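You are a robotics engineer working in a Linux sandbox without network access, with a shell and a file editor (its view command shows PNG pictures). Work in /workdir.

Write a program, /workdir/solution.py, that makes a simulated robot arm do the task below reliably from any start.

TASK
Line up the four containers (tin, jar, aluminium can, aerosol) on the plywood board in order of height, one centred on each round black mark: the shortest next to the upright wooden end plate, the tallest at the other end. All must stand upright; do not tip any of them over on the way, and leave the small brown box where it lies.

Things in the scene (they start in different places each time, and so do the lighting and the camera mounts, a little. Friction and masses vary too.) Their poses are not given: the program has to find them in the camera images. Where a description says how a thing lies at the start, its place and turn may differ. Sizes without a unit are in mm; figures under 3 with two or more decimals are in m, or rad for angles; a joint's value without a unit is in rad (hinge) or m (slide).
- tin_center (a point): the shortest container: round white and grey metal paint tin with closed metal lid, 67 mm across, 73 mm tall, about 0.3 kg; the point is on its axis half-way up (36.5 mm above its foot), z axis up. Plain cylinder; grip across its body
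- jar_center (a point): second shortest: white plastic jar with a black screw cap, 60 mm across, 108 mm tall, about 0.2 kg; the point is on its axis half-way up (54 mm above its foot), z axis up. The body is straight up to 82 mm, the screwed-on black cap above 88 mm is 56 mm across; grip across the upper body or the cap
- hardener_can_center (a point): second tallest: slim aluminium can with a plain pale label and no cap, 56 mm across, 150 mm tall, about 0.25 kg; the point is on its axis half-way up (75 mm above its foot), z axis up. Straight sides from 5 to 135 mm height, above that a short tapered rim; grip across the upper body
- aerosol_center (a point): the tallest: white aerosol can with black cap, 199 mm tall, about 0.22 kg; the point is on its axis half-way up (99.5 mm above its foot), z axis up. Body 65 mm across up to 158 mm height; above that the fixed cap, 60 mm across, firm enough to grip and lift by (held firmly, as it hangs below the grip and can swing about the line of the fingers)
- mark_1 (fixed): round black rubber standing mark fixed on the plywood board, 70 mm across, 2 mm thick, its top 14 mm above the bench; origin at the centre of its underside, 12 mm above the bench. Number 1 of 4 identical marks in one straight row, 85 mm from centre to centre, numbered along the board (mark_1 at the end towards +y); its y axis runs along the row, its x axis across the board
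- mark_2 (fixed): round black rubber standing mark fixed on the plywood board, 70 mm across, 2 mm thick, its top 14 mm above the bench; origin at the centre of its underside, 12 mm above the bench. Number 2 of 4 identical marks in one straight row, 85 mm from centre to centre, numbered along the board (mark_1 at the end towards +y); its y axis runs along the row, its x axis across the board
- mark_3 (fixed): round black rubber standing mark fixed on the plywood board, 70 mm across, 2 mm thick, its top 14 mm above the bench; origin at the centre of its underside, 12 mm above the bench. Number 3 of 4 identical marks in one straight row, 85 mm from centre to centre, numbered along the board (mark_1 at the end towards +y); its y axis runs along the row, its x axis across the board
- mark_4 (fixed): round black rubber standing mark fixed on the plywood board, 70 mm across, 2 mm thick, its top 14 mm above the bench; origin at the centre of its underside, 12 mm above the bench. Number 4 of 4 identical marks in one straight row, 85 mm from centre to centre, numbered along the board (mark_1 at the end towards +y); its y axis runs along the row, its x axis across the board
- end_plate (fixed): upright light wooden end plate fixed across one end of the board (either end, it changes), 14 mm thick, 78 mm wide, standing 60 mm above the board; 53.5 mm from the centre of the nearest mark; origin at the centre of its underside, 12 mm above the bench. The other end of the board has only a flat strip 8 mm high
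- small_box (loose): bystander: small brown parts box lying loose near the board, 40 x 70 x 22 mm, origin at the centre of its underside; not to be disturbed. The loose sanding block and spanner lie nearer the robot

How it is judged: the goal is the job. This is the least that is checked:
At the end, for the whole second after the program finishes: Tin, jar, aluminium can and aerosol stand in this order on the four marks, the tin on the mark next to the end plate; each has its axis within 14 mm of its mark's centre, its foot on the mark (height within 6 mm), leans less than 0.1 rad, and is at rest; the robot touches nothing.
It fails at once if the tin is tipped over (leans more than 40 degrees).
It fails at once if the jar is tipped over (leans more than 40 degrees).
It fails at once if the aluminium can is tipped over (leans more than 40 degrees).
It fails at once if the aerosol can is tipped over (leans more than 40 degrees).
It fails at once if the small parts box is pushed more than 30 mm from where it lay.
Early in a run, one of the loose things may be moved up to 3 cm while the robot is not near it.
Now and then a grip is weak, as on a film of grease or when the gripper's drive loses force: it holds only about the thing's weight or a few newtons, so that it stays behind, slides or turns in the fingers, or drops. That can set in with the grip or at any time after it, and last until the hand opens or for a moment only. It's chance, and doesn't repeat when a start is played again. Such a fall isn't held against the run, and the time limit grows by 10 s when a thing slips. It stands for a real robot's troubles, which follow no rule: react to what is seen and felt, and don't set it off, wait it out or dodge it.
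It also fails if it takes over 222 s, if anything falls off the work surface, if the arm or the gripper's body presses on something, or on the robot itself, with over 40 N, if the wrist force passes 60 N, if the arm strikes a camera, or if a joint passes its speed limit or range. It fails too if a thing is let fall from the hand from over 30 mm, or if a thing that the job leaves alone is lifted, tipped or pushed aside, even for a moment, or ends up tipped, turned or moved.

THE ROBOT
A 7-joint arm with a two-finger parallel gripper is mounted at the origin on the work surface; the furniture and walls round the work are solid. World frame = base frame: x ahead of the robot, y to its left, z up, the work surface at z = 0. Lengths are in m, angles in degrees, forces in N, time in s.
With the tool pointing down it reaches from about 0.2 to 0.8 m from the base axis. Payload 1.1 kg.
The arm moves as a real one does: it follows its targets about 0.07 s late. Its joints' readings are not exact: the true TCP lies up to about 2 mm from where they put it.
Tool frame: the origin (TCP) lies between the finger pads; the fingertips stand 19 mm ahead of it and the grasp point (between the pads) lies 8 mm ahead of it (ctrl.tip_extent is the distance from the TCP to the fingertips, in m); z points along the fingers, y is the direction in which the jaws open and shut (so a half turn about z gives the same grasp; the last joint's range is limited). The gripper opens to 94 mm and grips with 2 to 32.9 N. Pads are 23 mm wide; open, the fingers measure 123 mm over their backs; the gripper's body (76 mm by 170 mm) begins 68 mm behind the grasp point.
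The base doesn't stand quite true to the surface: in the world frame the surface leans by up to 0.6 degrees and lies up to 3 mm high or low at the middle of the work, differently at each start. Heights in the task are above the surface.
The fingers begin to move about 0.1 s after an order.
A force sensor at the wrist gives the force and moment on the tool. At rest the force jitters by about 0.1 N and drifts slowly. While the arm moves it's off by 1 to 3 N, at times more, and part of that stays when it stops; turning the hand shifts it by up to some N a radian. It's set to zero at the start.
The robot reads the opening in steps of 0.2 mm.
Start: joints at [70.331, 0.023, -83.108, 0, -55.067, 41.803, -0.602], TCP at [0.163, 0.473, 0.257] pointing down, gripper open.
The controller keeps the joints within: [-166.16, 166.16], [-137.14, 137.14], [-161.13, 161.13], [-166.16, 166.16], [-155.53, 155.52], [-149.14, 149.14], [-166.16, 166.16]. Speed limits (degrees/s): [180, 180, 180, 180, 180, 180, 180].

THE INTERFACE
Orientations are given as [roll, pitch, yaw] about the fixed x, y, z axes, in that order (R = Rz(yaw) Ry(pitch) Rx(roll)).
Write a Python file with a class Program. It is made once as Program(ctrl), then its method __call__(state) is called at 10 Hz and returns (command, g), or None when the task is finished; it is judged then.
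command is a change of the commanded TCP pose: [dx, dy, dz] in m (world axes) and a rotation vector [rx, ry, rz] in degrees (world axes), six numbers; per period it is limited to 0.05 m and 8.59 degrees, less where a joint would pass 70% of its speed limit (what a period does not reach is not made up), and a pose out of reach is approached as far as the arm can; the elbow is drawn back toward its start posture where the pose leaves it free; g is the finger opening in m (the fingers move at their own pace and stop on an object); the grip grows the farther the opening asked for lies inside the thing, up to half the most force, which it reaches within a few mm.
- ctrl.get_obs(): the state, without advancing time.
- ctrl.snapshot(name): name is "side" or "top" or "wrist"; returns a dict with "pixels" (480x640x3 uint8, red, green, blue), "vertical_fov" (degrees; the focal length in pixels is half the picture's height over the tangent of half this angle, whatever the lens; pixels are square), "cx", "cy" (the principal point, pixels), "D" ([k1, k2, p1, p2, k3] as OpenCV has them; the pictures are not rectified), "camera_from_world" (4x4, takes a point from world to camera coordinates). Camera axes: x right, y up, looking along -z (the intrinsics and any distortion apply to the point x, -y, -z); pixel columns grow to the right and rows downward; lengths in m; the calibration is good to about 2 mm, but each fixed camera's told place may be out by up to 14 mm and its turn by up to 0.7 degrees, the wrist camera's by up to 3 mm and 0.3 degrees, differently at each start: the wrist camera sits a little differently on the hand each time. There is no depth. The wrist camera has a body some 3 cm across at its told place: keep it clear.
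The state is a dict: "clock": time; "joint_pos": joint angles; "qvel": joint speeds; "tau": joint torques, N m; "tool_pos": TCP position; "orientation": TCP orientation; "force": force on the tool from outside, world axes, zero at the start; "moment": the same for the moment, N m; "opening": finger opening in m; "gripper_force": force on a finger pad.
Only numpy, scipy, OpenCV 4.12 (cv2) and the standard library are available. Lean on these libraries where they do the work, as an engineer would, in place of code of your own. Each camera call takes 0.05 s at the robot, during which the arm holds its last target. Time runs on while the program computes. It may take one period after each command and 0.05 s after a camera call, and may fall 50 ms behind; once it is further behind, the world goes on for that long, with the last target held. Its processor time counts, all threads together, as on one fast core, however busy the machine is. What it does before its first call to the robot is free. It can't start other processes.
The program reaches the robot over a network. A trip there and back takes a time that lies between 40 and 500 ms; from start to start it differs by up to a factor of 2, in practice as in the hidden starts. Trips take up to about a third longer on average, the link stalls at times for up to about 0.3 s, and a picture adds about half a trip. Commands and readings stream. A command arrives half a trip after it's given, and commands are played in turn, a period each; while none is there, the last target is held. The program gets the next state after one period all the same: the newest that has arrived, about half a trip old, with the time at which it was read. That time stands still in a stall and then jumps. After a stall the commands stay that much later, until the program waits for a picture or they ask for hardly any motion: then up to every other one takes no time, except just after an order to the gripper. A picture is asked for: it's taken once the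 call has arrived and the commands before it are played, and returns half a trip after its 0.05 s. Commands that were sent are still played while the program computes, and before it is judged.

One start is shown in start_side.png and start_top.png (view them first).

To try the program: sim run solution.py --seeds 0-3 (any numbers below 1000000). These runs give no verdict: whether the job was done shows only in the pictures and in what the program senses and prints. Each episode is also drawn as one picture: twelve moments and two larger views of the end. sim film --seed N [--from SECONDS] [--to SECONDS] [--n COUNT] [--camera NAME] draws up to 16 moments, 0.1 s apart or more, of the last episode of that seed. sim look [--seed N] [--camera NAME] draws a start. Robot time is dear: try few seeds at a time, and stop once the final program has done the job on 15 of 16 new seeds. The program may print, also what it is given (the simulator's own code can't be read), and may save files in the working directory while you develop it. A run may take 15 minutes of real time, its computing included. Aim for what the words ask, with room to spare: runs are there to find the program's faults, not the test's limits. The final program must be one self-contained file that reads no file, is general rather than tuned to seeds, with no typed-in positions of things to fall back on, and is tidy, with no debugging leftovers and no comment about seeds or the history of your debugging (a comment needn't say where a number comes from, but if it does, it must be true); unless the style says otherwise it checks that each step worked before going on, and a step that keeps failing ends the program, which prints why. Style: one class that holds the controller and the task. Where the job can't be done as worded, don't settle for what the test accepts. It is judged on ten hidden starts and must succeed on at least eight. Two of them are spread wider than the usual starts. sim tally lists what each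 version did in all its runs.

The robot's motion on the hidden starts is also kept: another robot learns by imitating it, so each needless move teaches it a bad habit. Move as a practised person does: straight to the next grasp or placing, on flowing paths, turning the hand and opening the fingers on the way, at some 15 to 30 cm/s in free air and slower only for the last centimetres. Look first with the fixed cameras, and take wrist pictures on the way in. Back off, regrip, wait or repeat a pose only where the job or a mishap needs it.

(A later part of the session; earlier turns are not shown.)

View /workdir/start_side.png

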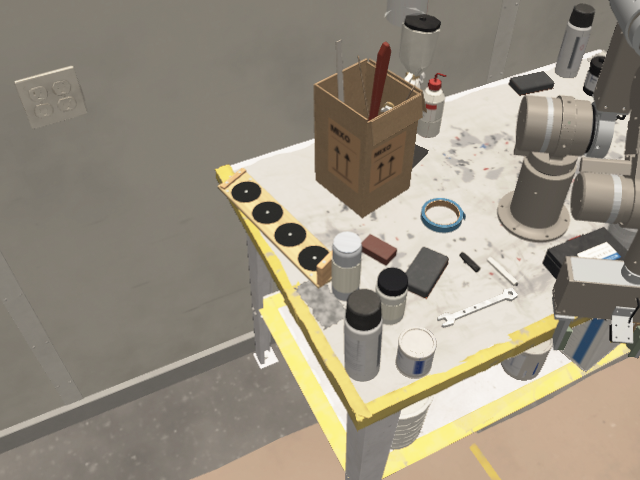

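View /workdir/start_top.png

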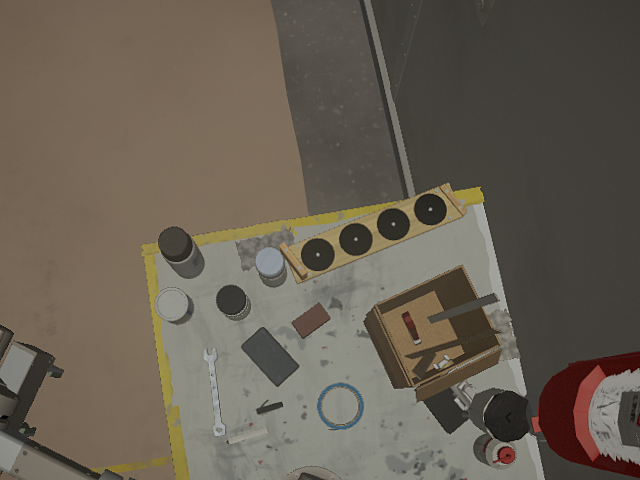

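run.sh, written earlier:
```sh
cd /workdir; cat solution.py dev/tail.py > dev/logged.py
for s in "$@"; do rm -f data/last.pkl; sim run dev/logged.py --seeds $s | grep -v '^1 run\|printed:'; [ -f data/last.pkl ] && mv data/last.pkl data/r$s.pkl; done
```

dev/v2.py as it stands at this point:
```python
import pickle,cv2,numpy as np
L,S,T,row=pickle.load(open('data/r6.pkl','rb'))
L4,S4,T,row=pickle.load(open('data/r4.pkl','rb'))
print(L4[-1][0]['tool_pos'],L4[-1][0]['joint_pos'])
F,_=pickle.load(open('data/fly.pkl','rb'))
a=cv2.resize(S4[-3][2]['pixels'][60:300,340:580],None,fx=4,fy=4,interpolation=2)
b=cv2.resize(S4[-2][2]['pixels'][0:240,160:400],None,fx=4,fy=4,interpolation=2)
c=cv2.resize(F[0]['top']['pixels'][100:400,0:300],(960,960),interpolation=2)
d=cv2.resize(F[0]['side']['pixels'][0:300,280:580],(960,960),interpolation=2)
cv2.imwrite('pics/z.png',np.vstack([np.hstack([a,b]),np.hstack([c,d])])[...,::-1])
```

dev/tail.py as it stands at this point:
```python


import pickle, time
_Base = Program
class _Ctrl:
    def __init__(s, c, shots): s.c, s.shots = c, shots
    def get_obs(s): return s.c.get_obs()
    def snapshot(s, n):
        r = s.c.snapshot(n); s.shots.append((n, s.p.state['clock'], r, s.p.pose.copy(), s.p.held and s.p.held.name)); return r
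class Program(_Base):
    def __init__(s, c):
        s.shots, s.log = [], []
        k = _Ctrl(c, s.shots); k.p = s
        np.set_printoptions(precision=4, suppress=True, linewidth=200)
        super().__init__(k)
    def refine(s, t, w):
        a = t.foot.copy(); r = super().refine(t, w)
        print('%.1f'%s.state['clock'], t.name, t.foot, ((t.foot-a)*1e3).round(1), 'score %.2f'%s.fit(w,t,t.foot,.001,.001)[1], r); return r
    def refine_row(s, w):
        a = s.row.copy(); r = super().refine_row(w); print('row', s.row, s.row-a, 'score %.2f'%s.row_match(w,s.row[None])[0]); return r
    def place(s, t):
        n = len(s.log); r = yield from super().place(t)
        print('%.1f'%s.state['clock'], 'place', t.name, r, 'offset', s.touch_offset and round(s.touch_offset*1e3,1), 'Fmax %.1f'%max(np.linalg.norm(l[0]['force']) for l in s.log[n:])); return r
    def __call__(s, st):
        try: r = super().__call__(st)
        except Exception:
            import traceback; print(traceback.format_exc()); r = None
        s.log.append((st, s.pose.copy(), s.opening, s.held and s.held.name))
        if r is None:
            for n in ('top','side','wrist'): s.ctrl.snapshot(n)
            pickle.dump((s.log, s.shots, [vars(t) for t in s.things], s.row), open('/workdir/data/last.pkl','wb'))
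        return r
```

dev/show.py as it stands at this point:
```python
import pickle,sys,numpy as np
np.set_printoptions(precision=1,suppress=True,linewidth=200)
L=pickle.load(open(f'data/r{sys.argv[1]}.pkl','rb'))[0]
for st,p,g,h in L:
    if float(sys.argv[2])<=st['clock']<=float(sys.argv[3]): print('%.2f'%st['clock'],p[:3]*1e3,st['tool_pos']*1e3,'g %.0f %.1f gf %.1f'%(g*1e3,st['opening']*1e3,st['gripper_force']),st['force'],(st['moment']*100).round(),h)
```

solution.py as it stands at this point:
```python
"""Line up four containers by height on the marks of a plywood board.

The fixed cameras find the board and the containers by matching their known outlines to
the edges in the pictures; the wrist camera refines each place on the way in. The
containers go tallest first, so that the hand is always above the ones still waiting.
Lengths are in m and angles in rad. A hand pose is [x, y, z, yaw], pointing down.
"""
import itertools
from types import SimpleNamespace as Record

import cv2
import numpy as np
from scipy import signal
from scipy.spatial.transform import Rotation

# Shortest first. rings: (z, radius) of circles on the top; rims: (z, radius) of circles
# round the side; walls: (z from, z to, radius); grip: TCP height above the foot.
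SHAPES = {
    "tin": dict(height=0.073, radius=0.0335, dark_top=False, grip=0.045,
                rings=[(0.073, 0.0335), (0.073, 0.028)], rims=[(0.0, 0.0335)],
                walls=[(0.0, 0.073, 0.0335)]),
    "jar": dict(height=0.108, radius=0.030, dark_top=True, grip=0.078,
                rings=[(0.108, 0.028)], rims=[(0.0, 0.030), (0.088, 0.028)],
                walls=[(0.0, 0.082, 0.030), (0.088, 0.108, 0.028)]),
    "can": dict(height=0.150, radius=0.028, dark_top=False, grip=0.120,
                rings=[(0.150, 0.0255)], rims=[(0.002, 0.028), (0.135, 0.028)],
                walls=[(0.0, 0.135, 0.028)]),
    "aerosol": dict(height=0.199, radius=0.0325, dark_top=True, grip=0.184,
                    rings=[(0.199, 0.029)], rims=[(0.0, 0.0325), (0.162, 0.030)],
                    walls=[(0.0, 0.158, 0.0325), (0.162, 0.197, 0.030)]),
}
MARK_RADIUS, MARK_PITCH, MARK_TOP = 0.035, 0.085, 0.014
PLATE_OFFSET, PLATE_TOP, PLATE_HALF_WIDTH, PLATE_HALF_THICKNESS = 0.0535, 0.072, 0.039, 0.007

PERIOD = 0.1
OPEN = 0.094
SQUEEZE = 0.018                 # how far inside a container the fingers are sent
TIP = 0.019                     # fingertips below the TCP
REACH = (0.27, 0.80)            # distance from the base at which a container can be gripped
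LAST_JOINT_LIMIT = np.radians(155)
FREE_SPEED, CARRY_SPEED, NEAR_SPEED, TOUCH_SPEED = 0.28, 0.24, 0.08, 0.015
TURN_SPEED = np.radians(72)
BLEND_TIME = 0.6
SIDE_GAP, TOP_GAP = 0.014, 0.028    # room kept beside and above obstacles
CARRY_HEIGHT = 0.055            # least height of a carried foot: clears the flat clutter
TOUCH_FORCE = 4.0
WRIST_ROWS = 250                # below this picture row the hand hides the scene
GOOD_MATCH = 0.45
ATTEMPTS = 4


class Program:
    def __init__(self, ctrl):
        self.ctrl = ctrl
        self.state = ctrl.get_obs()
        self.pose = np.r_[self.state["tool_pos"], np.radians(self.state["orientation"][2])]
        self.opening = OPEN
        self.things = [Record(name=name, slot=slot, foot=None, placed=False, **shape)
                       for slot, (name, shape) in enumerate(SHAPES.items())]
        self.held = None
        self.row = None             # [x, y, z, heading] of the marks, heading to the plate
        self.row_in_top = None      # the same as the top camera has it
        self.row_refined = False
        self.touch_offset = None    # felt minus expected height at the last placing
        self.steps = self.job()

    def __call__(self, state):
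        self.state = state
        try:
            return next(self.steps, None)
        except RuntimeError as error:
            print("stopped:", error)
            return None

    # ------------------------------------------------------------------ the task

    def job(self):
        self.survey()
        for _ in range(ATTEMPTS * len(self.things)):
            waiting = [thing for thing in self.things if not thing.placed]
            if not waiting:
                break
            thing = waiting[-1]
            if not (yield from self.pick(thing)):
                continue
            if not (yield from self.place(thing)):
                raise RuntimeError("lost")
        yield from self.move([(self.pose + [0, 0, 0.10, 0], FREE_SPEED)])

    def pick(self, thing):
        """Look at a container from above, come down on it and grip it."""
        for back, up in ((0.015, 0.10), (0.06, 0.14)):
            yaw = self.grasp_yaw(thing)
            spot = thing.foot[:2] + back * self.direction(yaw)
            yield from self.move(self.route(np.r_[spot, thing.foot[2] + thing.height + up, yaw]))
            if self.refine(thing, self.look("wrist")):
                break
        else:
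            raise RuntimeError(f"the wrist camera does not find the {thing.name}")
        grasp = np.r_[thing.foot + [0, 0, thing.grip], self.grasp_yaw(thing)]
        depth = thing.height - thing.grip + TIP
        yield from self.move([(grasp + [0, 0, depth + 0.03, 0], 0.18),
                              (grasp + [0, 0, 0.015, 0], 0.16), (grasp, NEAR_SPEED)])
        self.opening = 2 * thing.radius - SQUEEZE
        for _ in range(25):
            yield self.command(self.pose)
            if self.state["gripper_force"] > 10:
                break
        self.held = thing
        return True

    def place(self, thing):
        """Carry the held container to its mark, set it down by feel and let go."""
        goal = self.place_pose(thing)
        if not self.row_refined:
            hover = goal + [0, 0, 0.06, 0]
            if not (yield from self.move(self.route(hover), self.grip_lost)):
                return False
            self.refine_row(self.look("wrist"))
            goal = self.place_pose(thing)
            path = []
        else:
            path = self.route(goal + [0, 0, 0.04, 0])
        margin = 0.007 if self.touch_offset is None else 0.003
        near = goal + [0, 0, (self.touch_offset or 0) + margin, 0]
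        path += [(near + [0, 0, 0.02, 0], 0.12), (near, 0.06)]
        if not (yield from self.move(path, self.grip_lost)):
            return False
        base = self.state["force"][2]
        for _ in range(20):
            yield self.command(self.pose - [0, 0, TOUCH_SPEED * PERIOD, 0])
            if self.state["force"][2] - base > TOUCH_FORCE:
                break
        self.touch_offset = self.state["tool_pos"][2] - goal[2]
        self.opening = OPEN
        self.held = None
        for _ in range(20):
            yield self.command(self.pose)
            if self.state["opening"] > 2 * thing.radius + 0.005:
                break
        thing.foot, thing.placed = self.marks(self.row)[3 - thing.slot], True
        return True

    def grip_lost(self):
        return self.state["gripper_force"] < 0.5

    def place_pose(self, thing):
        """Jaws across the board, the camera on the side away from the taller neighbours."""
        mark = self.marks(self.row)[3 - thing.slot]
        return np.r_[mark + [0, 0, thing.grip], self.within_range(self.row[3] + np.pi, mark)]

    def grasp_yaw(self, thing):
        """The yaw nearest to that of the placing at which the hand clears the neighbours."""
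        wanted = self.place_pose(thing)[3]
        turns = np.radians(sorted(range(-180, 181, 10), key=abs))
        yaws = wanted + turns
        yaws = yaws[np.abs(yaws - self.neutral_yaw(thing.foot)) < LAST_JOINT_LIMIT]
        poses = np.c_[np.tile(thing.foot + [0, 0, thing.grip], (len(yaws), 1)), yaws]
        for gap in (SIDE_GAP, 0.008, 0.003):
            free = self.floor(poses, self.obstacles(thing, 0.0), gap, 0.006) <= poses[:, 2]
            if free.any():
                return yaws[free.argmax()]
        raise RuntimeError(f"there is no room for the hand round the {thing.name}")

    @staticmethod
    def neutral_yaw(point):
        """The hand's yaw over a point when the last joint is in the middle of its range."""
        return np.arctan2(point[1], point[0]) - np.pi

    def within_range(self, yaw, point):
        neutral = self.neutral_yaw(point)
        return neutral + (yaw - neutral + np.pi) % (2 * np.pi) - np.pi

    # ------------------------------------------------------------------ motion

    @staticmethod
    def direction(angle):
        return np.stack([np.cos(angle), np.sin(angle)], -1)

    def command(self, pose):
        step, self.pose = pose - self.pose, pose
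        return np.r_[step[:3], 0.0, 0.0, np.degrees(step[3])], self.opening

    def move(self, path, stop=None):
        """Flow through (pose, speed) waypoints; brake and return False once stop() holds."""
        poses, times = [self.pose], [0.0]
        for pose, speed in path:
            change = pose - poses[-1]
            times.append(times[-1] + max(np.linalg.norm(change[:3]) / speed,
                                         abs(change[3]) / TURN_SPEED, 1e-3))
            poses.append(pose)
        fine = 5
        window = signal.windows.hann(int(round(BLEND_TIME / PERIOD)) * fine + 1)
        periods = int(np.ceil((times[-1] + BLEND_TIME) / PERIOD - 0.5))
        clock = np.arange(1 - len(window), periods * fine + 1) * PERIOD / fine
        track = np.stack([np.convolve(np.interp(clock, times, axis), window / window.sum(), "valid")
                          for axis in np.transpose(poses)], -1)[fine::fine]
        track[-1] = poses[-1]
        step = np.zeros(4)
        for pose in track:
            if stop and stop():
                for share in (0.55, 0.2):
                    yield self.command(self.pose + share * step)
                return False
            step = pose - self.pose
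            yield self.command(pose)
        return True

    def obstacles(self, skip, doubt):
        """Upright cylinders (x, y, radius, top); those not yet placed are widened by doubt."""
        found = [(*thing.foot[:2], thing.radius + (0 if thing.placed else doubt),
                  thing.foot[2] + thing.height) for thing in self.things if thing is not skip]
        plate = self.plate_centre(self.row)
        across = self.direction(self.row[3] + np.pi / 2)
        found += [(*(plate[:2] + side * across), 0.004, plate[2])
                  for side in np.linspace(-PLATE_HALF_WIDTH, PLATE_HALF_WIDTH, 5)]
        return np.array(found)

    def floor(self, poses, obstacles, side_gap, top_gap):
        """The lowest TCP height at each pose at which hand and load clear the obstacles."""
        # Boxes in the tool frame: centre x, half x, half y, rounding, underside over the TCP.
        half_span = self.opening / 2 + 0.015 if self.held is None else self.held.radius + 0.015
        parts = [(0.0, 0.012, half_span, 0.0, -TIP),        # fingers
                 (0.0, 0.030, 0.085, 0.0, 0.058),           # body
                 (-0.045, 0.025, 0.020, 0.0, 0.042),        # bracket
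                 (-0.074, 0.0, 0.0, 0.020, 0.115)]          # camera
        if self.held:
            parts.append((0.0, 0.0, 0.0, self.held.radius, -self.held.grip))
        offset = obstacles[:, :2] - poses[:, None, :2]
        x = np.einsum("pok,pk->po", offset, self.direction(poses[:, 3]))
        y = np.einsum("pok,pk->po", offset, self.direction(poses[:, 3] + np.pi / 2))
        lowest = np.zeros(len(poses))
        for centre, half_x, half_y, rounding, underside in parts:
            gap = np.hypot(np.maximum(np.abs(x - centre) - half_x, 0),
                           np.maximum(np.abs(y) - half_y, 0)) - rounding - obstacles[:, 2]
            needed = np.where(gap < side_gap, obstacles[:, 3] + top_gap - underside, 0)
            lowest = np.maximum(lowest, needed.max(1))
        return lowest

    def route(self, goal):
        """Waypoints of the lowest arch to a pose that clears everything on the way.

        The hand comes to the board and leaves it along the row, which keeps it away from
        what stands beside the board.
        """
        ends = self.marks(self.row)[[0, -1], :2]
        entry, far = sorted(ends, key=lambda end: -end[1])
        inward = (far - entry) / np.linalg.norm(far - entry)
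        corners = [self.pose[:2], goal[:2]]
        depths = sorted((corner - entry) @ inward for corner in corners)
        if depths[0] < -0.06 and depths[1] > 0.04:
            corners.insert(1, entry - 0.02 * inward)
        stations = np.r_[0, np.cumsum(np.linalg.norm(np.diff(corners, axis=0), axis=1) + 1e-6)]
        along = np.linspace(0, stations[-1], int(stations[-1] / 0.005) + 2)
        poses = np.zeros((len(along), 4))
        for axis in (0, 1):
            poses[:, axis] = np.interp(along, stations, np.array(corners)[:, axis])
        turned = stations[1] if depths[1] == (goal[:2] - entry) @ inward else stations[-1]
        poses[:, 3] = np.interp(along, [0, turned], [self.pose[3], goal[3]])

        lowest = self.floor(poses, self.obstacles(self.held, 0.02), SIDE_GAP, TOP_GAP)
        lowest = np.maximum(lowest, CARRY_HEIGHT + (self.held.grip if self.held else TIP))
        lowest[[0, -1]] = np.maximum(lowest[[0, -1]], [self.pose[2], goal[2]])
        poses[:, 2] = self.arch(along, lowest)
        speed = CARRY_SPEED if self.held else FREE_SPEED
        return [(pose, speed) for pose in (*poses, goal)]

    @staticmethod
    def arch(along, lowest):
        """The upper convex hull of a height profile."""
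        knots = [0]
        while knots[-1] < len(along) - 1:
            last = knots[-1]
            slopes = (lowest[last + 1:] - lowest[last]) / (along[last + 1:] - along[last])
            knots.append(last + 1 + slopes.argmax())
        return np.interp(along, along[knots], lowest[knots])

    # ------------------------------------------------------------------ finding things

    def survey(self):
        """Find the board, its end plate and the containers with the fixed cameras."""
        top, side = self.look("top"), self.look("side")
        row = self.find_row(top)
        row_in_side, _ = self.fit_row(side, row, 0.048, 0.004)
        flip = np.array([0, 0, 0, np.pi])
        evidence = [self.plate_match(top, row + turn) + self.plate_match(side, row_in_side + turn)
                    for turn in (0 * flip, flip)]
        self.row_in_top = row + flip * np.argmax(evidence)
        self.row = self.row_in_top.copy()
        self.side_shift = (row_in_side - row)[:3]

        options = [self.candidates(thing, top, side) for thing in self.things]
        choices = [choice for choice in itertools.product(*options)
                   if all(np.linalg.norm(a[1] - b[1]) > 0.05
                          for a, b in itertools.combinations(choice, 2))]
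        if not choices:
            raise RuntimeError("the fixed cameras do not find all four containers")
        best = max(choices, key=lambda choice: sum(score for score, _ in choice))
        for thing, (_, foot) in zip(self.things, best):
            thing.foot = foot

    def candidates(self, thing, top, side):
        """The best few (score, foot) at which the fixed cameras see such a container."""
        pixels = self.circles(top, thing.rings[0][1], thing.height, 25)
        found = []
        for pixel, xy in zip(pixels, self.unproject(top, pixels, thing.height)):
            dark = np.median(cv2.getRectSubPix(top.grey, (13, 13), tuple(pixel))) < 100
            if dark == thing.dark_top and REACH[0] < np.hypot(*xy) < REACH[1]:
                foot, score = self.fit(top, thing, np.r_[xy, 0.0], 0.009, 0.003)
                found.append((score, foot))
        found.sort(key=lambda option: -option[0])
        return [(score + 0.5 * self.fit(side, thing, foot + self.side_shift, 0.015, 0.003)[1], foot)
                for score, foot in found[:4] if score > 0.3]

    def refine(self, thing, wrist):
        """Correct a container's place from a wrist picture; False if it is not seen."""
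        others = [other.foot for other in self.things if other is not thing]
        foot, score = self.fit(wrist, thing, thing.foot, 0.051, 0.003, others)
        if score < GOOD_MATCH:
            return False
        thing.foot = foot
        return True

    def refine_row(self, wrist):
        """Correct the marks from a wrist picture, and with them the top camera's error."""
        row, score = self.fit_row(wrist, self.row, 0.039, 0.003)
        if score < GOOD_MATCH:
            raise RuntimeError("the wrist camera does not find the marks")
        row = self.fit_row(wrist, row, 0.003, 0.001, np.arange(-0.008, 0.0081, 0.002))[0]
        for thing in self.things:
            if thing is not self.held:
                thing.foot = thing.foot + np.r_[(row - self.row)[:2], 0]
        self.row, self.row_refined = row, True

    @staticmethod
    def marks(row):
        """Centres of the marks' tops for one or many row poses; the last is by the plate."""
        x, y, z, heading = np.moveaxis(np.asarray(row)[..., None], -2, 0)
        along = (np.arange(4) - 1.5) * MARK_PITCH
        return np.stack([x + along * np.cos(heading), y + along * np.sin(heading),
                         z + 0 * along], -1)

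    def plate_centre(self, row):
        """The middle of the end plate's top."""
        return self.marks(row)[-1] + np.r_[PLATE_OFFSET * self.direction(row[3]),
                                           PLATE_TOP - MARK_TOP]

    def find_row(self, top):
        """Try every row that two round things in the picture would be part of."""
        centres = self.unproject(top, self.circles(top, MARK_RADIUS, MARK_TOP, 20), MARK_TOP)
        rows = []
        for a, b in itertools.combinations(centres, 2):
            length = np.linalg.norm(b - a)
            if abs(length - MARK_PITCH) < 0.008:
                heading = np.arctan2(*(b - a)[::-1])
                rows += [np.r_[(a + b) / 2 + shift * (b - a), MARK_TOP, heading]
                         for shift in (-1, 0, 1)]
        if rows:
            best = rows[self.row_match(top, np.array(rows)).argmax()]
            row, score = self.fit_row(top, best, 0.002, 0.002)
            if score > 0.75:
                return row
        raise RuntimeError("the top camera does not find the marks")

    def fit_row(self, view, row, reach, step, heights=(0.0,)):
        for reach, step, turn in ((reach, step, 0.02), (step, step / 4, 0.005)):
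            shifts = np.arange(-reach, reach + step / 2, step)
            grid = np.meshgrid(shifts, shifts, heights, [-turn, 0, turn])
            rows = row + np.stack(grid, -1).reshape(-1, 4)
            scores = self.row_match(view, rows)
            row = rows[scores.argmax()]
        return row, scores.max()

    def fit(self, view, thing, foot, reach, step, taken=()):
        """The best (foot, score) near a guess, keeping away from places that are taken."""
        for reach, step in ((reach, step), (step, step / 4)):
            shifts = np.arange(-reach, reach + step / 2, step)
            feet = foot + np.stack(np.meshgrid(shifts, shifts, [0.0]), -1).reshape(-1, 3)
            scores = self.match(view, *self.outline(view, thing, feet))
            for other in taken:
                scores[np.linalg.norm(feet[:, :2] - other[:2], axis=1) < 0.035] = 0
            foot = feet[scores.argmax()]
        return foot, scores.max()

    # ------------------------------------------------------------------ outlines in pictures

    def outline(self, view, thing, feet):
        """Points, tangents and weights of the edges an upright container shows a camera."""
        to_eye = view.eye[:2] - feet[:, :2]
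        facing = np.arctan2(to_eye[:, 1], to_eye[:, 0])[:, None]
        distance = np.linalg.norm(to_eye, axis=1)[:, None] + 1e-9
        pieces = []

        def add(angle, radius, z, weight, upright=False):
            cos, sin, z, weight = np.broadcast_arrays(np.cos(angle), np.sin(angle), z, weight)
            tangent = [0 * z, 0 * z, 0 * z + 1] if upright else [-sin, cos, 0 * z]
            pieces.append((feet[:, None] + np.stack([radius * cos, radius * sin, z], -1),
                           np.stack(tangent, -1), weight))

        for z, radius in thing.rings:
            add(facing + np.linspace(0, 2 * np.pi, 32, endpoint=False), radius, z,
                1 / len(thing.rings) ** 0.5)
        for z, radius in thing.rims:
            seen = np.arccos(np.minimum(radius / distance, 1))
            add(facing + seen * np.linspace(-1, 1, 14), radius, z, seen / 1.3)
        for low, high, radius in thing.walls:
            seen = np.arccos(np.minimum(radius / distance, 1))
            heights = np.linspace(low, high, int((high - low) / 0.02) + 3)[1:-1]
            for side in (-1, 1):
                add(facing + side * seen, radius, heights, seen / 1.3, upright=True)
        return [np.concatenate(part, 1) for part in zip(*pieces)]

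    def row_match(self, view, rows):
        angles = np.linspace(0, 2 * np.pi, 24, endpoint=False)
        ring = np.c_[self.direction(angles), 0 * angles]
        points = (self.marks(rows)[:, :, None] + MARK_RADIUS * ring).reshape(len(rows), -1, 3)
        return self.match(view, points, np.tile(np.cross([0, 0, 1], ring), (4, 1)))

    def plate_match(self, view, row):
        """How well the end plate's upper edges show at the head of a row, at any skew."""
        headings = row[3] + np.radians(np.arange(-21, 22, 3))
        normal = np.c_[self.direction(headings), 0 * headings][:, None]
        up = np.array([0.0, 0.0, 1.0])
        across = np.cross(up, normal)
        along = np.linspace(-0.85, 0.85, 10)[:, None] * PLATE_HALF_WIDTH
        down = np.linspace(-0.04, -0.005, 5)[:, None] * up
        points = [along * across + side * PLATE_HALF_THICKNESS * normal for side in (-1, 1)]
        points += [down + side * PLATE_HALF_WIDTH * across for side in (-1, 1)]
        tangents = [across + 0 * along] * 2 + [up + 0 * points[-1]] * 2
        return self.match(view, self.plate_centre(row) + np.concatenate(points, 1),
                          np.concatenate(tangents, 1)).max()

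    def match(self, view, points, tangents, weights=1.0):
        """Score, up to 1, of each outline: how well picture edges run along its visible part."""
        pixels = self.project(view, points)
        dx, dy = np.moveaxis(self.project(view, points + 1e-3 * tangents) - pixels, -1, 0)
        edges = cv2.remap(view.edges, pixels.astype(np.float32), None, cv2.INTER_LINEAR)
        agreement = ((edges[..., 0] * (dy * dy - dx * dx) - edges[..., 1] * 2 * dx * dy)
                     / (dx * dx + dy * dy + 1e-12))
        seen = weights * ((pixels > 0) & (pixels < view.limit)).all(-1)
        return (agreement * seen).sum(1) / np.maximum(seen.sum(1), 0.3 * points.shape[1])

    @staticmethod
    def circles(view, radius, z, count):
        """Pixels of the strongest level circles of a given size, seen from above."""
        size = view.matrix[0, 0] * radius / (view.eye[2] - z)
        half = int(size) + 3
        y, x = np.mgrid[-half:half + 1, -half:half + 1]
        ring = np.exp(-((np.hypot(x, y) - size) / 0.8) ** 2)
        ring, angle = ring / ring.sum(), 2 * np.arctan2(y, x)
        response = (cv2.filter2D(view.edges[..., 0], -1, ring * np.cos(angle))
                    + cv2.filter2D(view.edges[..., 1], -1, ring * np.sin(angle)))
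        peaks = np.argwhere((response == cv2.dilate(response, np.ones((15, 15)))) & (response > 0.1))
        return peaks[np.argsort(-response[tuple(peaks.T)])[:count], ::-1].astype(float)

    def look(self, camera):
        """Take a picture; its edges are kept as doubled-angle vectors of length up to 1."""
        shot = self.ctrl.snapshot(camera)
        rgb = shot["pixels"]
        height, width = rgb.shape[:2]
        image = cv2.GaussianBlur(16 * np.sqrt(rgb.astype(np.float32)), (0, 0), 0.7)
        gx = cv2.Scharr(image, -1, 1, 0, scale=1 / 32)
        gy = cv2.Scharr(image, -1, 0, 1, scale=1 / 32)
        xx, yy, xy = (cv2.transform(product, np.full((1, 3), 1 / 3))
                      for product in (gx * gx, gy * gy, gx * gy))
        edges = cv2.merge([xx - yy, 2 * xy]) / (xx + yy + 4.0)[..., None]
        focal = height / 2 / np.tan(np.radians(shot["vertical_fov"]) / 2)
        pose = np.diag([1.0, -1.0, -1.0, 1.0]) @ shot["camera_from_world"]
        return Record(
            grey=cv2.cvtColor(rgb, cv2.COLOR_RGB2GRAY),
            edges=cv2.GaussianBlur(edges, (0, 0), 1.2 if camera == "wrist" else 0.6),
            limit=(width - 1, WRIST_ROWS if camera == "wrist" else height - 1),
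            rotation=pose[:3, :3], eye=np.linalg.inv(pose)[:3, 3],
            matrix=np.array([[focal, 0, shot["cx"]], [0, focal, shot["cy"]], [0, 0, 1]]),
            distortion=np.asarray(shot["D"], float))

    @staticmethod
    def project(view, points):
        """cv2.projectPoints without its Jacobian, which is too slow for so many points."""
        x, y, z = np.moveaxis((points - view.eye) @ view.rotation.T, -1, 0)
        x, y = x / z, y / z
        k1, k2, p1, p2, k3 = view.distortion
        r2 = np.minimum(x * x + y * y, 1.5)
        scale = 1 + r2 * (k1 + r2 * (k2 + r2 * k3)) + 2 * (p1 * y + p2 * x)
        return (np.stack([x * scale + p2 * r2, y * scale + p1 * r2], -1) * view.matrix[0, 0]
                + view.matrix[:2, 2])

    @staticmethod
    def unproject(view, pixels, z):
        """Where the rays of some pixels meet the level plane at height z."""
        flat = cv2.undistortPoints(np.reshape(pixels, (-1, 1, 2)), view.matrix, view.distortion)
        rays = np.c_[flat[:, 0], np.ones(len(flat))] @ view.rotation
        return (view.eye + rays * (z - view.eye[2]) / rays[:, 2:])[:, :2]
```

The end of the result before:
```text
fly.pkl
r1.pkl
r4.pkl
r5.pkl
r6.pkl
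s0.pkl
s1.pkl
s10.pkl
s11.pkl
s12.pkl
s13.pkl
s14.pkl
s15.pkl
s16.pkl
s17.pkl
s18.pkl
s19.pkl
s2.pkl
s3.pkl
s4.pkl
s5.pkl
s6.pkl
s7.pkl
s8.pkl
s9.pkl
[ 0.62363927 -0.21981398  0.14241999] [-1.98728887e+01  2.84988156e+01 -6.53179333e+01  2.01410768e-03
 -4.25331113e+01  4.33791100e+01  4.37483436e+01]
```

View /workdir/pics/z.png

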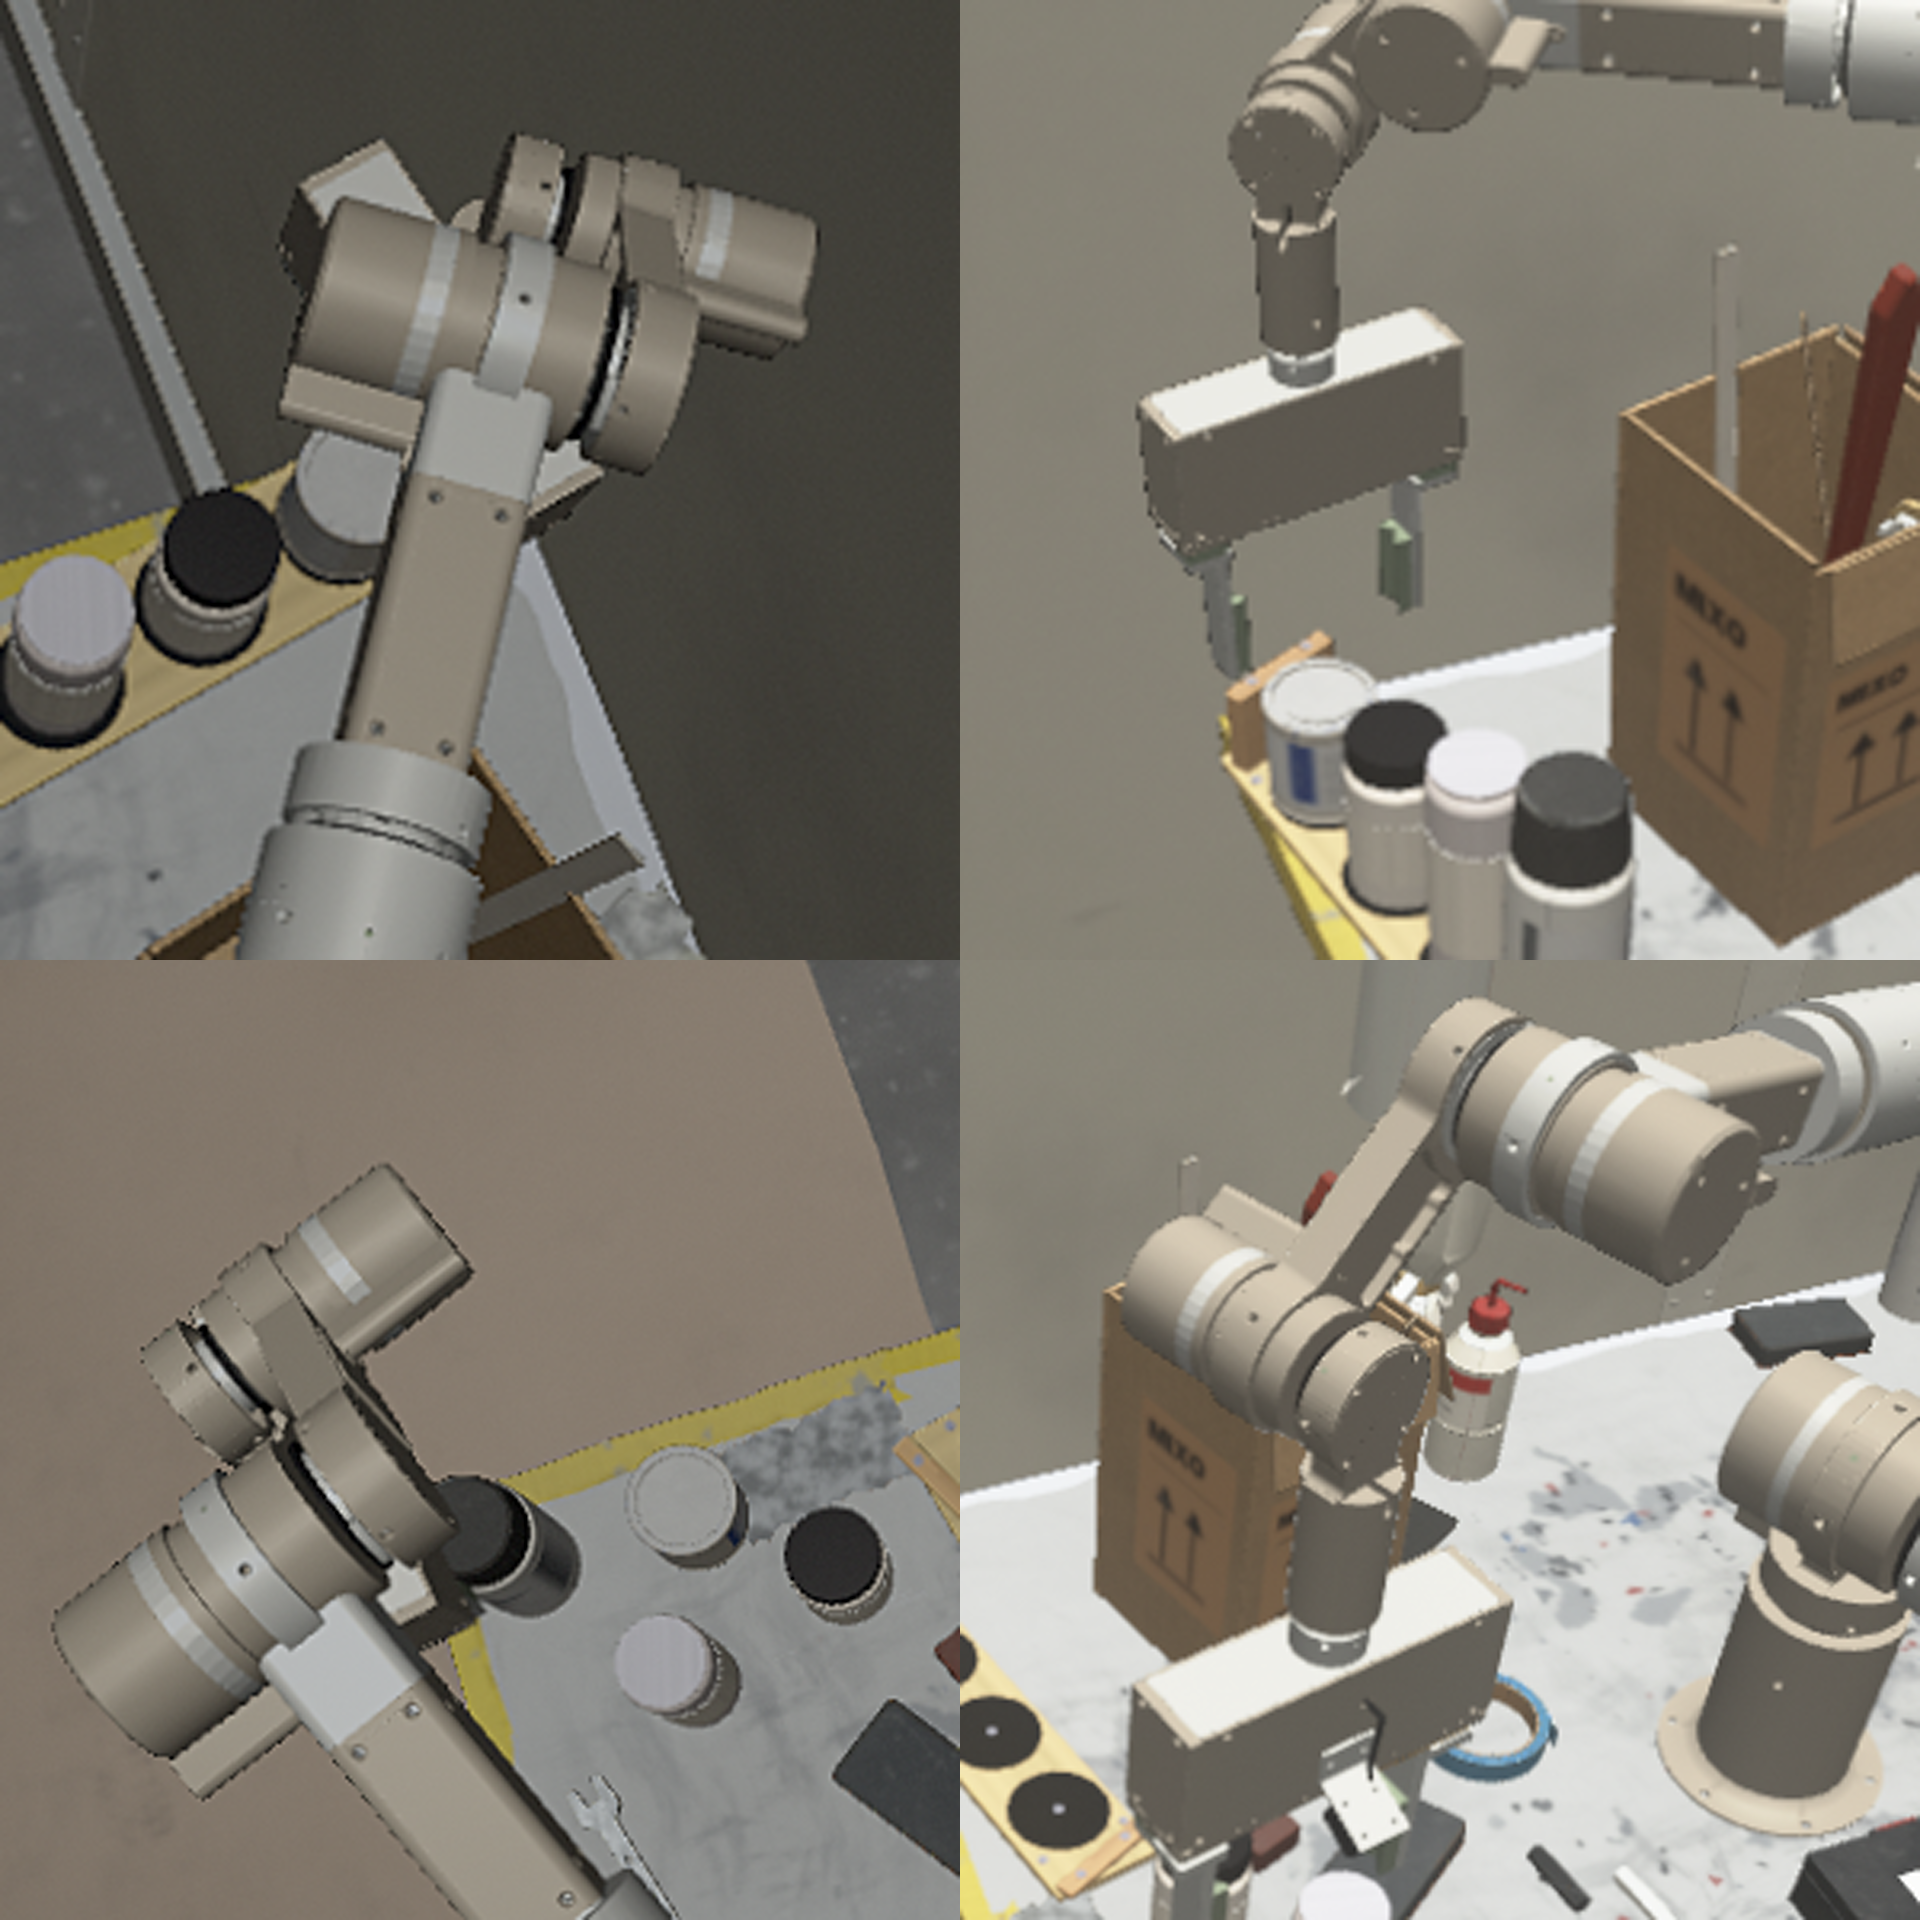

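```bash
cd /workdir; cat > dev/k.py <<'E'
import pickle,sys,numpy as np;sys.path.insert(0,'.')
from solution import *
L,S,T,row=pickle.load(open('data/r4.pkl','rb'))
class C:
    def get_obs(s): return L[-1][0]
    def snapshot(s,n): return {'top':S[-3],'side':S[-2]}[n][2]
p=Program(C());v=p.look('side');t=p.look('top')
for h in (0,.25,.3,.35): print(h,p.project(v,L[-1][0]['tool_pos']+[0,0,h]),p.unproject(t,np.array([[340+815/4,60+230/4],[340+805/4,60+335/4],[340+530/4,60+190/4]]),.142+h).round(3).tolist())
for s in (1,4,5,6):
    L=pickle.load(open(f'data/r{s}.pkl','rb'))[0]
    print({n:np.percentile([l[0]['opening']*1e3 for l in L if l[3]==n],[0,50,100]).round(1).tolist() for n in SHAPES},min(l[0]['gripper_force'] for l in L if l[3]))
E
python3 dev/k.py
python3 - <<'E'
import re
s=open('solution.py').read()
def rep(a,b,n=1):
    global s
    assert s.count(a)>=1,a
    s=s.replace(a,b)
rep('''A hand pose is [x, y, z, yaw], pointing down.''','''A hand pose is [x, y, z, yaw, lean]: pointing down,
then leant about the line of the jaws, the wrist towards the camera's side.''')
rep('''np.radians(self.state["orientation"][2])]''','''np.radians(self.state["orientation"][2]), 0.0]''')
rep('''BLEND_TIME =''','''LEAN = np.radians(7)            # keeps the wrist's motor off the wall at the board's far end
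BLEND_TIME =''')
rep('''PERIOD = 0.1
''','''UP = np.array([0.0, 0.0, 1.0, 0.0, 0.0])
PERIOD = 0.1
''')
s=re.sub(r'\+ \[0, 0, ([^\]]*), 0\]',lambda m:'+ (%s) * UP'%m[1] if ' ' in m[1] else '+ %s * UP'%m[1],s)
rep('self.pose - [0, 0, TOUCH_SPEED * PERIOD, 0]','self.pose - TOUCH_SPEED * PERIOD * UP')
rep('thing.height + up, yaw]','thing.height + up, yaw, 0.0]')
rep('self.grasp_yaw(thing)]\n','self.grasp_yaw(thing),\n                      self.place_pose(thing)[4]]\n')
rep('''        return np.r_[mark + [0, 0, thing.grip], self.within_range(self.row[3] + np.pi, mark)]''','''        by_wall = mark[1] <= self.marks(self.row)[:, 1].min()
        lean = LEAN * np.sign(np.sin(self.row[3])) if by_wall else 0.0
        return np.r_[mark[:2], MARK_TOP + thing.grip, self.within_range(self.row[3] + np.pi, mark), lean]''')
rep('''        step, self.pose = pose - self.pose, pose
        return np.r_[step[:3], 0.0, 0.0, np.degrees(step[3])], self.opening''','''        old, new = (Rotation.from_euler("ZXY", [p[3], np.pi, p[4]]) for p in (self.pose, pose))
        shift, self.pose = (pose - self.pose)[:3], pose
        return np.r_[shift, (new * old.inv()).as_rotvec(degrees=True)], self.opening''')
rep('step = np.zeros(4)','step = np.zeros(5)')
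rep('np.zeros((len(along), 4))','np.zeros((len(along), 5))')
rep('''        poses[:, 3] = np.interp(along, [0, turned], [self.pose[3], goal[3]])
''','''        for axis in (3, 4):
            poses[:, axis] = np.interp(along, [0, turned], [self.pose[axis], goal[axis]])
''')
rep('''        margin = 0.007 if self.touch_offset is None else 0.003
        near = goal + ((self.touch_offset or 0) + margin) * UP''','''        near = goal + 0.004 * UP''')
rep('0.08, 0.015','0.08, 0.012')
rep('-self.held.grip))','-self.held.grip - 0.012))')
open('solution.py','w').write(s)
t=open('dev/tail.py').read()
t=t.replace("        if r is None:\n","        pickle.dump(s.log[-1], s.f); s.f.flush()\n        if r is None:\n").replace("s.shots, s.log = [], []","s.shots, s.log = [], []; s.f = open('/workdir/data/stream.pkl','wb')")
t=t.replace("'Fmax %.1f'","'gfmin %.1f'%min(l[0]['gripper_force'] for l in s.log[n:] if l[3]), 'open', np.percentile([l[0]['opening']*1e3 for l in s.log[n+2:] if l[3]],[0,50,100]).round(1), 'Fmax %.1f'")
open('dev/tail.py','w').write(t)
E
sed -i 's#; \[ -f data/last#; mv data/stream.pkl data/l$s.pkl; [ -f data/last#' dev/run.sh
cat > dev/show.py <<'E'
import pickle,sys,numpy as np
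np.set_printoptions(precision=1,suppress=True,linewidth=200)
f=open(f'data/l{sys.argv[1]}.pkl','rb')
while f.peek(1):
    st,p,g,h=pickle.load(f)
    if float(sys.argv[2])<=st['clock']<=float(sys.argv[3]): print('%.2f'%st['clock'],p[:3]*1e3,st['tool_pos']*1e3,'g %.0f %.1f gf %.1f'%(g*1e3,st['opening']*1e3,st['gripper_force']),st['force'],(st['moment']*100).round(),h)
E
bash dev/run.sh 0 3
```

```text
0 [248.70662096 152.85875244] [[0.697, -0.437], [0.645, -0.423], [0.726, -0.3]]
0.25 [243.64649798  52.65647884] [[0.605, -0.34], [0.564, -0.329], [0.628, -0.231]]
0.3 [242.50237243  29.3510992 ] [[0.587, -0.321], [0.547, -0.311], [0.609, -0.218]]
0.35 [241.30998218   4.77900396] [[0.569, -0.302], [0.531, -0.292], [0.589, -0.204]]
{'tin': [66.3, 66.3, 66.3], 'jar': [59.2, 59.2, 59.2], 'can': [55.2, 55.2, 55.4], 'aerosol': [58.0, 58.0, 58.0]} 16.350393573520705
{'tin': [66.3, 66.3, 66.3], 'jar': [59.2, 59.2, 59.2], 'can': [55.6, 55.6, 55.6], 'aerosol': [58.0, 58.0, 58.0]} 16.31817105371738
{'tin': [66.3, 66.3, 66.3], 'jar': [59.4, 59.4, 59.4], 'can': [55.6, 55.6, 55.8], 'aerosol': [58.2, 58.2, 58.2]} 9.224996566772461
{'tin': [66.3, 66.3, 66.3], 'jar': [59.4, 59.4, 59.4], 'can': [55.8, 55.8, 55.8], 'aerosol': [58.2, 58.4, 58.8]} 16.282150625047507
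seed 0: ran (40.89 s, 0.23 s of it while the program computed)
  peaks (forces smoothed over 0.04 s; joint_speed as a share of its limit): {'wrist_N': 20.12, 'joint_speed': 0.35}
    3.0 aerosol [0.4885 0.1718 0.    ] [-6.7 -1.5  0. ] score 0.68 True
    row [ 0.5617 -0.118   0.016   2.0483] [-0.0045 -0.0002  0.002   0.015 ] score 0.70
    10.7 place aerosol True offset -1.6 gfmin 16.3 open [58.6 58.6 58.6] Fmax 11.5
    13.5 can [0.439  0.2881 0.    ] [-3.7 -3.   0. ] score 0.73 True
    20.4 place can True offset -1.6 gfmin 16.4 open [55.4 55.4 55.4] Fmax 12.0
    23.0 jar [0.3454 0.2785 0.    ] [6.  9.8 0. ] score 0.72 True
    30.0 place jar True offset -1.4 gfmin 16.4 open [59.2 59.2 59.2] Fmax 20.0
    31.9 tin [0.3947 0.1876 0.    ] [-0.7 -0.7  0. ] score 0.72 True
    37.8 place tin True offset -0.3 gfmin 16.4 open [66.7 66.7 66.7] Fmax 18.7
seed 0 drawn, picture: /workdir/pics/film_29_0.png
seed 3: ran (43.93 s, 0.23 s of it while the program computed)
  peaks (forces smoothed over 0.04 s; joint_speed as a share of its limit): {'wrist_N': 18.51, 'joint_speed': 0.32}
    3.3 aerosol [0.3318 0.2935 0.    ] [ 1.5 12.8  0. ] score 0.69 True
    row [ 0.5564 -0.119   0.012  -1.0223] [ 0.0005  0.0118 -0.002   0.01  ] score 0.71
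    11.4 place aerosol True offset 1.6 gfmin 16.3 open [57.2 57.2 57.2] Fmax 17.4
    12.7 can [0.4395 0.1104 0.    ] [0. 0. 0.] score 0.78 True
    19.8 place can True offset 1.2 gfmin 16.4 open [55.6 55.6 55.6] Fmax 15.0
    22.3 jar [0.4347 0.2961 0.    ] [0.  0.8 0. ] score 0.74 True
    30.2 place jar True offset 1.0 gfmin 16.4 open [59.4 59.4 59.4] Fmax 18.8
    32.7 tin [0.4697 0.2172 0.    ] [-17.2   0.8   0. ] score 0.73 True
    40.4 place tin True offset 1.1 gfmin 16.4 open [66.7 66.7 66.7] Fmax 15.1
seed 3 drawn, picture: /workdir/pics/film_30_3.png
```

```bash
cd /workdir; sed -i 's/LEAN = np.radians(7) /LEAN = np.radians(9) /; s/grip=0.045/grip=0.052/' solution.py; cat > dev/acc.py <<'E'
import pickle,sys,numpy as np;sys.path.insert(0,'.')
from solution import *
for s in sys.argv[1:]:
    try: L,S,T,row=pickle.load(open(f'data/r{s}.pkl','rb'))
    except Exception: print(s,'no end');continue
    class C:
        k={'top':0,'side':1}
        def get_obs(s): return L[-1][0]
        def snapshot(s,n): return S[s.k[n]][2]
    c=C();p=Program(c);p.survey();rt=p.row.copy()
    rs=p.fit_row(p.look('side'),rt,.048,.004)[0]
    c.k={'top':-3,'side':-2,'wrist':-1};out=''
    for cam,r in (('top',rt),('side',rs),('wrist',row)):
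        v=p.look(cam);out+=' '+cam+':'
        for t in p.things[:1 if cam=='wrist' else 4]:
            m=p.marks(r)[3-t.slot];f,sc=p.fit(v,t,m,.021,.002)
            out+=' %s(%.0f,%.0f|%.2f)'%(t.name[0],*((f-m)[:2]*1e3),sc)
    print(s,out)
E
bash dev/run.sh 7 8 9 10 11 12 | grep -v 'drawn\|score'; python3 dev/acc.py 0 1 3 4 5 6 7 8 9 10 11 12
```

```text
seed 7: ran (43.51 s, 0.23 s of it while the program computed)
  peaks (forces smoothed over 0.04 s; joint_speed as a share of its limit): {'wrist_N': 21.02, 'joint_speed': 0.4}
    11.3 place aerosol True offset -1.9 gfmin 15.0 open [61. 61. 61.] Fmax 10.2
    22.2 place can True offset -2.3 gfmin 16.4 open [55.4 55.4 55.4] Fmax 17.3
    31.1 place jar True offset -1.1 gfmin 16.4 open [59.6 59.6 59.6] Fmax 21.0
    39.8 place tin True offset -0.7 gfmin 16.4 open [66.5 66.5 66.5] Fmax 20.9
seed 8: ran (40.44 s, 0.22 s of it while the program computed)
  peaks (forces smoothed over 0.04 s; joint_speed as a share of its limit): {'wrist_N': 20.62, 'joint_speed': 0.44}
    11.6 place aerosol True offset 0.4 gfmin 16.3 open [58. 58. 58.] Fmax 12.8
    20.2 place can True offset 0.3 gfmin 16.4 open [55.6 55.6 55.6] Fmax 17.4
    29.2 place jar True offset 0.3 gfmin 16.4 open [59.2 59.2 59.2] Fmax 17.3
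    36.9 place tin True offset 1.4 gfmin 16.4 open [66.5 66.5 66.5] Fmax 20.6
seed 9: ran (43.48 s, 0.22 s of it while the program computed)
  peaks (forces smoothed over 0.04 s; joint_speed as a share of its limit): {'wrist_N': 15.74, 'joint_speed': 0.29}
    10.9 place aerosol True offset 2.0 gfmin 16.3 open [57.6 57.6 57.6] Fmax 14.0
    20.1 place can True offset 0.9 gfmin 16.4 open [55.4 55.4 55.4] Fmax 11.4
    30.5 place jar True offset 1.0 gfmin 16.4 open [59.6 59.6 59.6] Fmax 13.2
    40.1 place tin True offset 1.7 gfmin 7.3 open [65.9 65.9 66.5] Fmax 16.1
seed 10: ran (41.88 s, 0.21 s of it while the program computed)
  peaks (forces smoothed over 0.04 s; joint_speed as a share of its limit): {'wrist_N': 15.33, 'joint_speed': 0.31}
    10.4 place aerosol True offset 2.4 gfmin 15.7 open [58.2 58.2 58.2] Fmax 11.2
    18.7 place can True offset -0.9 gfmin 16.4 open [55.6 55.6 55.6] Fmax 10.6
    28.9 place jar True offset -1.7 gfmin 16.4 open [59.4 59.4 59.4] Fmax 12.9
    38.7 place tin True offset 2.7 gfmin 16.4 open [66.5 66.5 66.5] Fmax 15.0
seed 11: ran (27.74 s, 0.21 s of it while the program computed)
  peaks (forces smoothed over 0.04 s; joint_speed as a share of its limit): {'wrist_N': 15.95, 'joint_speed': 0.31}
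    11.2 place aerosol True offset 2.3 gfmin 16.3 open [57.4 57.4 57.4] Fmax 16.4
    19.9 place can True offset 2.2 gfmin 16.4 open [55.4 55.4 55.4] Fmax 16.6
    25.3 place jar False offset 2.2 gfmin 0.0 open [43.  59.2 59.2] Fmax 3.1
    stopped: lost
seed 12: ran (41.88 s, 0.22 s of it while the program computed)
  peaks (forces smoothed over 0.04 s; joint_speed as a share of its limit): {'wrist_N': 20.78, 'joint_speed': 0.34}
    10.3 place aerosol True offset 1.9 gfmin 16.4 open [57.6 57.6 57.6] Fmax 13.1
    18.6 place can True offset 2.5 gfmin 16.4 open [55.2 55.2 55.2] Fmax 14.9
    28.1 place jar True offset 3.9 gfmin 16.4 open [59.8 59.8 59.8] Fmax 12.0
    38.5 place tin True offset 4.5 gfmin 16.4 open [66.5 66.5 66.5] Fmax 21.1
0  top: t(-12,-15|0.30) j(-23,-16|0.38) c(1,-0|0.33) a(-1,1|0.69) side: t(3,1|0.54) j(3,-4|0.34) c(-2,3|0.29) a(1,7|0.62) wrist: t(1,1|0.69)
1  top: t(2,7|0.40) j(3,3|0.82) c(5,-1|0.81) a(-1,-2|0.80) side: t(6,6|0.50) j(3,2|0.53) c(7,0|0.52) a(0,5|0.71) wrist: t(1,1|0.66)
3  top: t(7,-12|0.30) j(-0,2|0.79) c(0,-0|0.77) a(-5,1|0.80) side: t(3,2|0.57) j(4,-1|0.63) c(-1,-1|0.45) a(-2,2|0.76) wrist: t(0,0|0.79)
4  top: t(-3,6|0.49) j(-1,2|0.77) c(1,-1|0.77) a(-2,-2|0.85) side: t(3,4|0.50) j(0,-2|0.50) c(2,-4|0.49) a(1,-0|0.74) wrist: t(-1,-1|0.70)
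5  top: t(-2,2|0.26) j(-5,2|0.75) c(1,-2|0.79) a(-1,-4|0.74) side: t(0,4|0.51) j(-2,-2|0.55) c(1,-5|0.48) a(1,-5|0.76) wrist: t(-1,-1|0.69)
6  top: t(-15,3|0.37) j(-16,0|0.52) c(-1,1|0.32) a(5,5|0.54) side: t(1,3|0.60) j(-1,-5|0.44) c(-1,-2|0.38) a(7,6|0.60) wrist: t(1,1|0.72)
7  top: t(-22,-13|0.38) j(-17,-18|0.42) c(-1,-0|0.34) a(-5,-12|0.19) side: t(0,2|0.61) j(-2,-4|0.40) c(0,-3|0.39) a(15,0|0.14) wrist: t(0,-0|0.69)
8  top: t(-6,-10|0.37) j(-22,-15|0.39) c(1,-0|0.30) a(3,-3|0.68) side: t(2,5|0.67) j(3,8|0.45) c(3,-3|0.71) a(4,-2|0.68) wrist: t(-1,-0|0.68)
9  top: t(5,-7|0.30) j(-1,-4|0.71) c(0,-2|0.77) a(-3,-0|0.76) side: t(1,7|0.61) j(3,5|0.68) c(0,-4|0.55) a(3,1|0.68) wrist: t(-1,-1|0.78)
10  top: t(0,0|0.30) j(3,0|0.77) c(3,-1|0.78) a(-4,-7|0.55) side: t(3,5|0.49) j(5,1|0.49) c(5,-2|0.61) a(1,1|0.44) wrist: t(2,1|0.81)
11  top: t(-19,13|0.63) j(-23,12|0.56) c(1,-1|0.74) a(-3,-1|0.48) side: t(21,2|0.29) j(11,-4|0.15) c(-1,-4|0.46) a(-3,0|0.65) wrist: t(-23,-23|0.00)
12  top: t(5,6|0.30) j(1,-2|0.75) c(1,-3|0.77) a(-6,-0|0.84) side: t(3,1|0.51) j(2,-5|0.60) c(-1,-3|0.62) a(-2,5|0.73) wrist: t(1,0|0.79)
```

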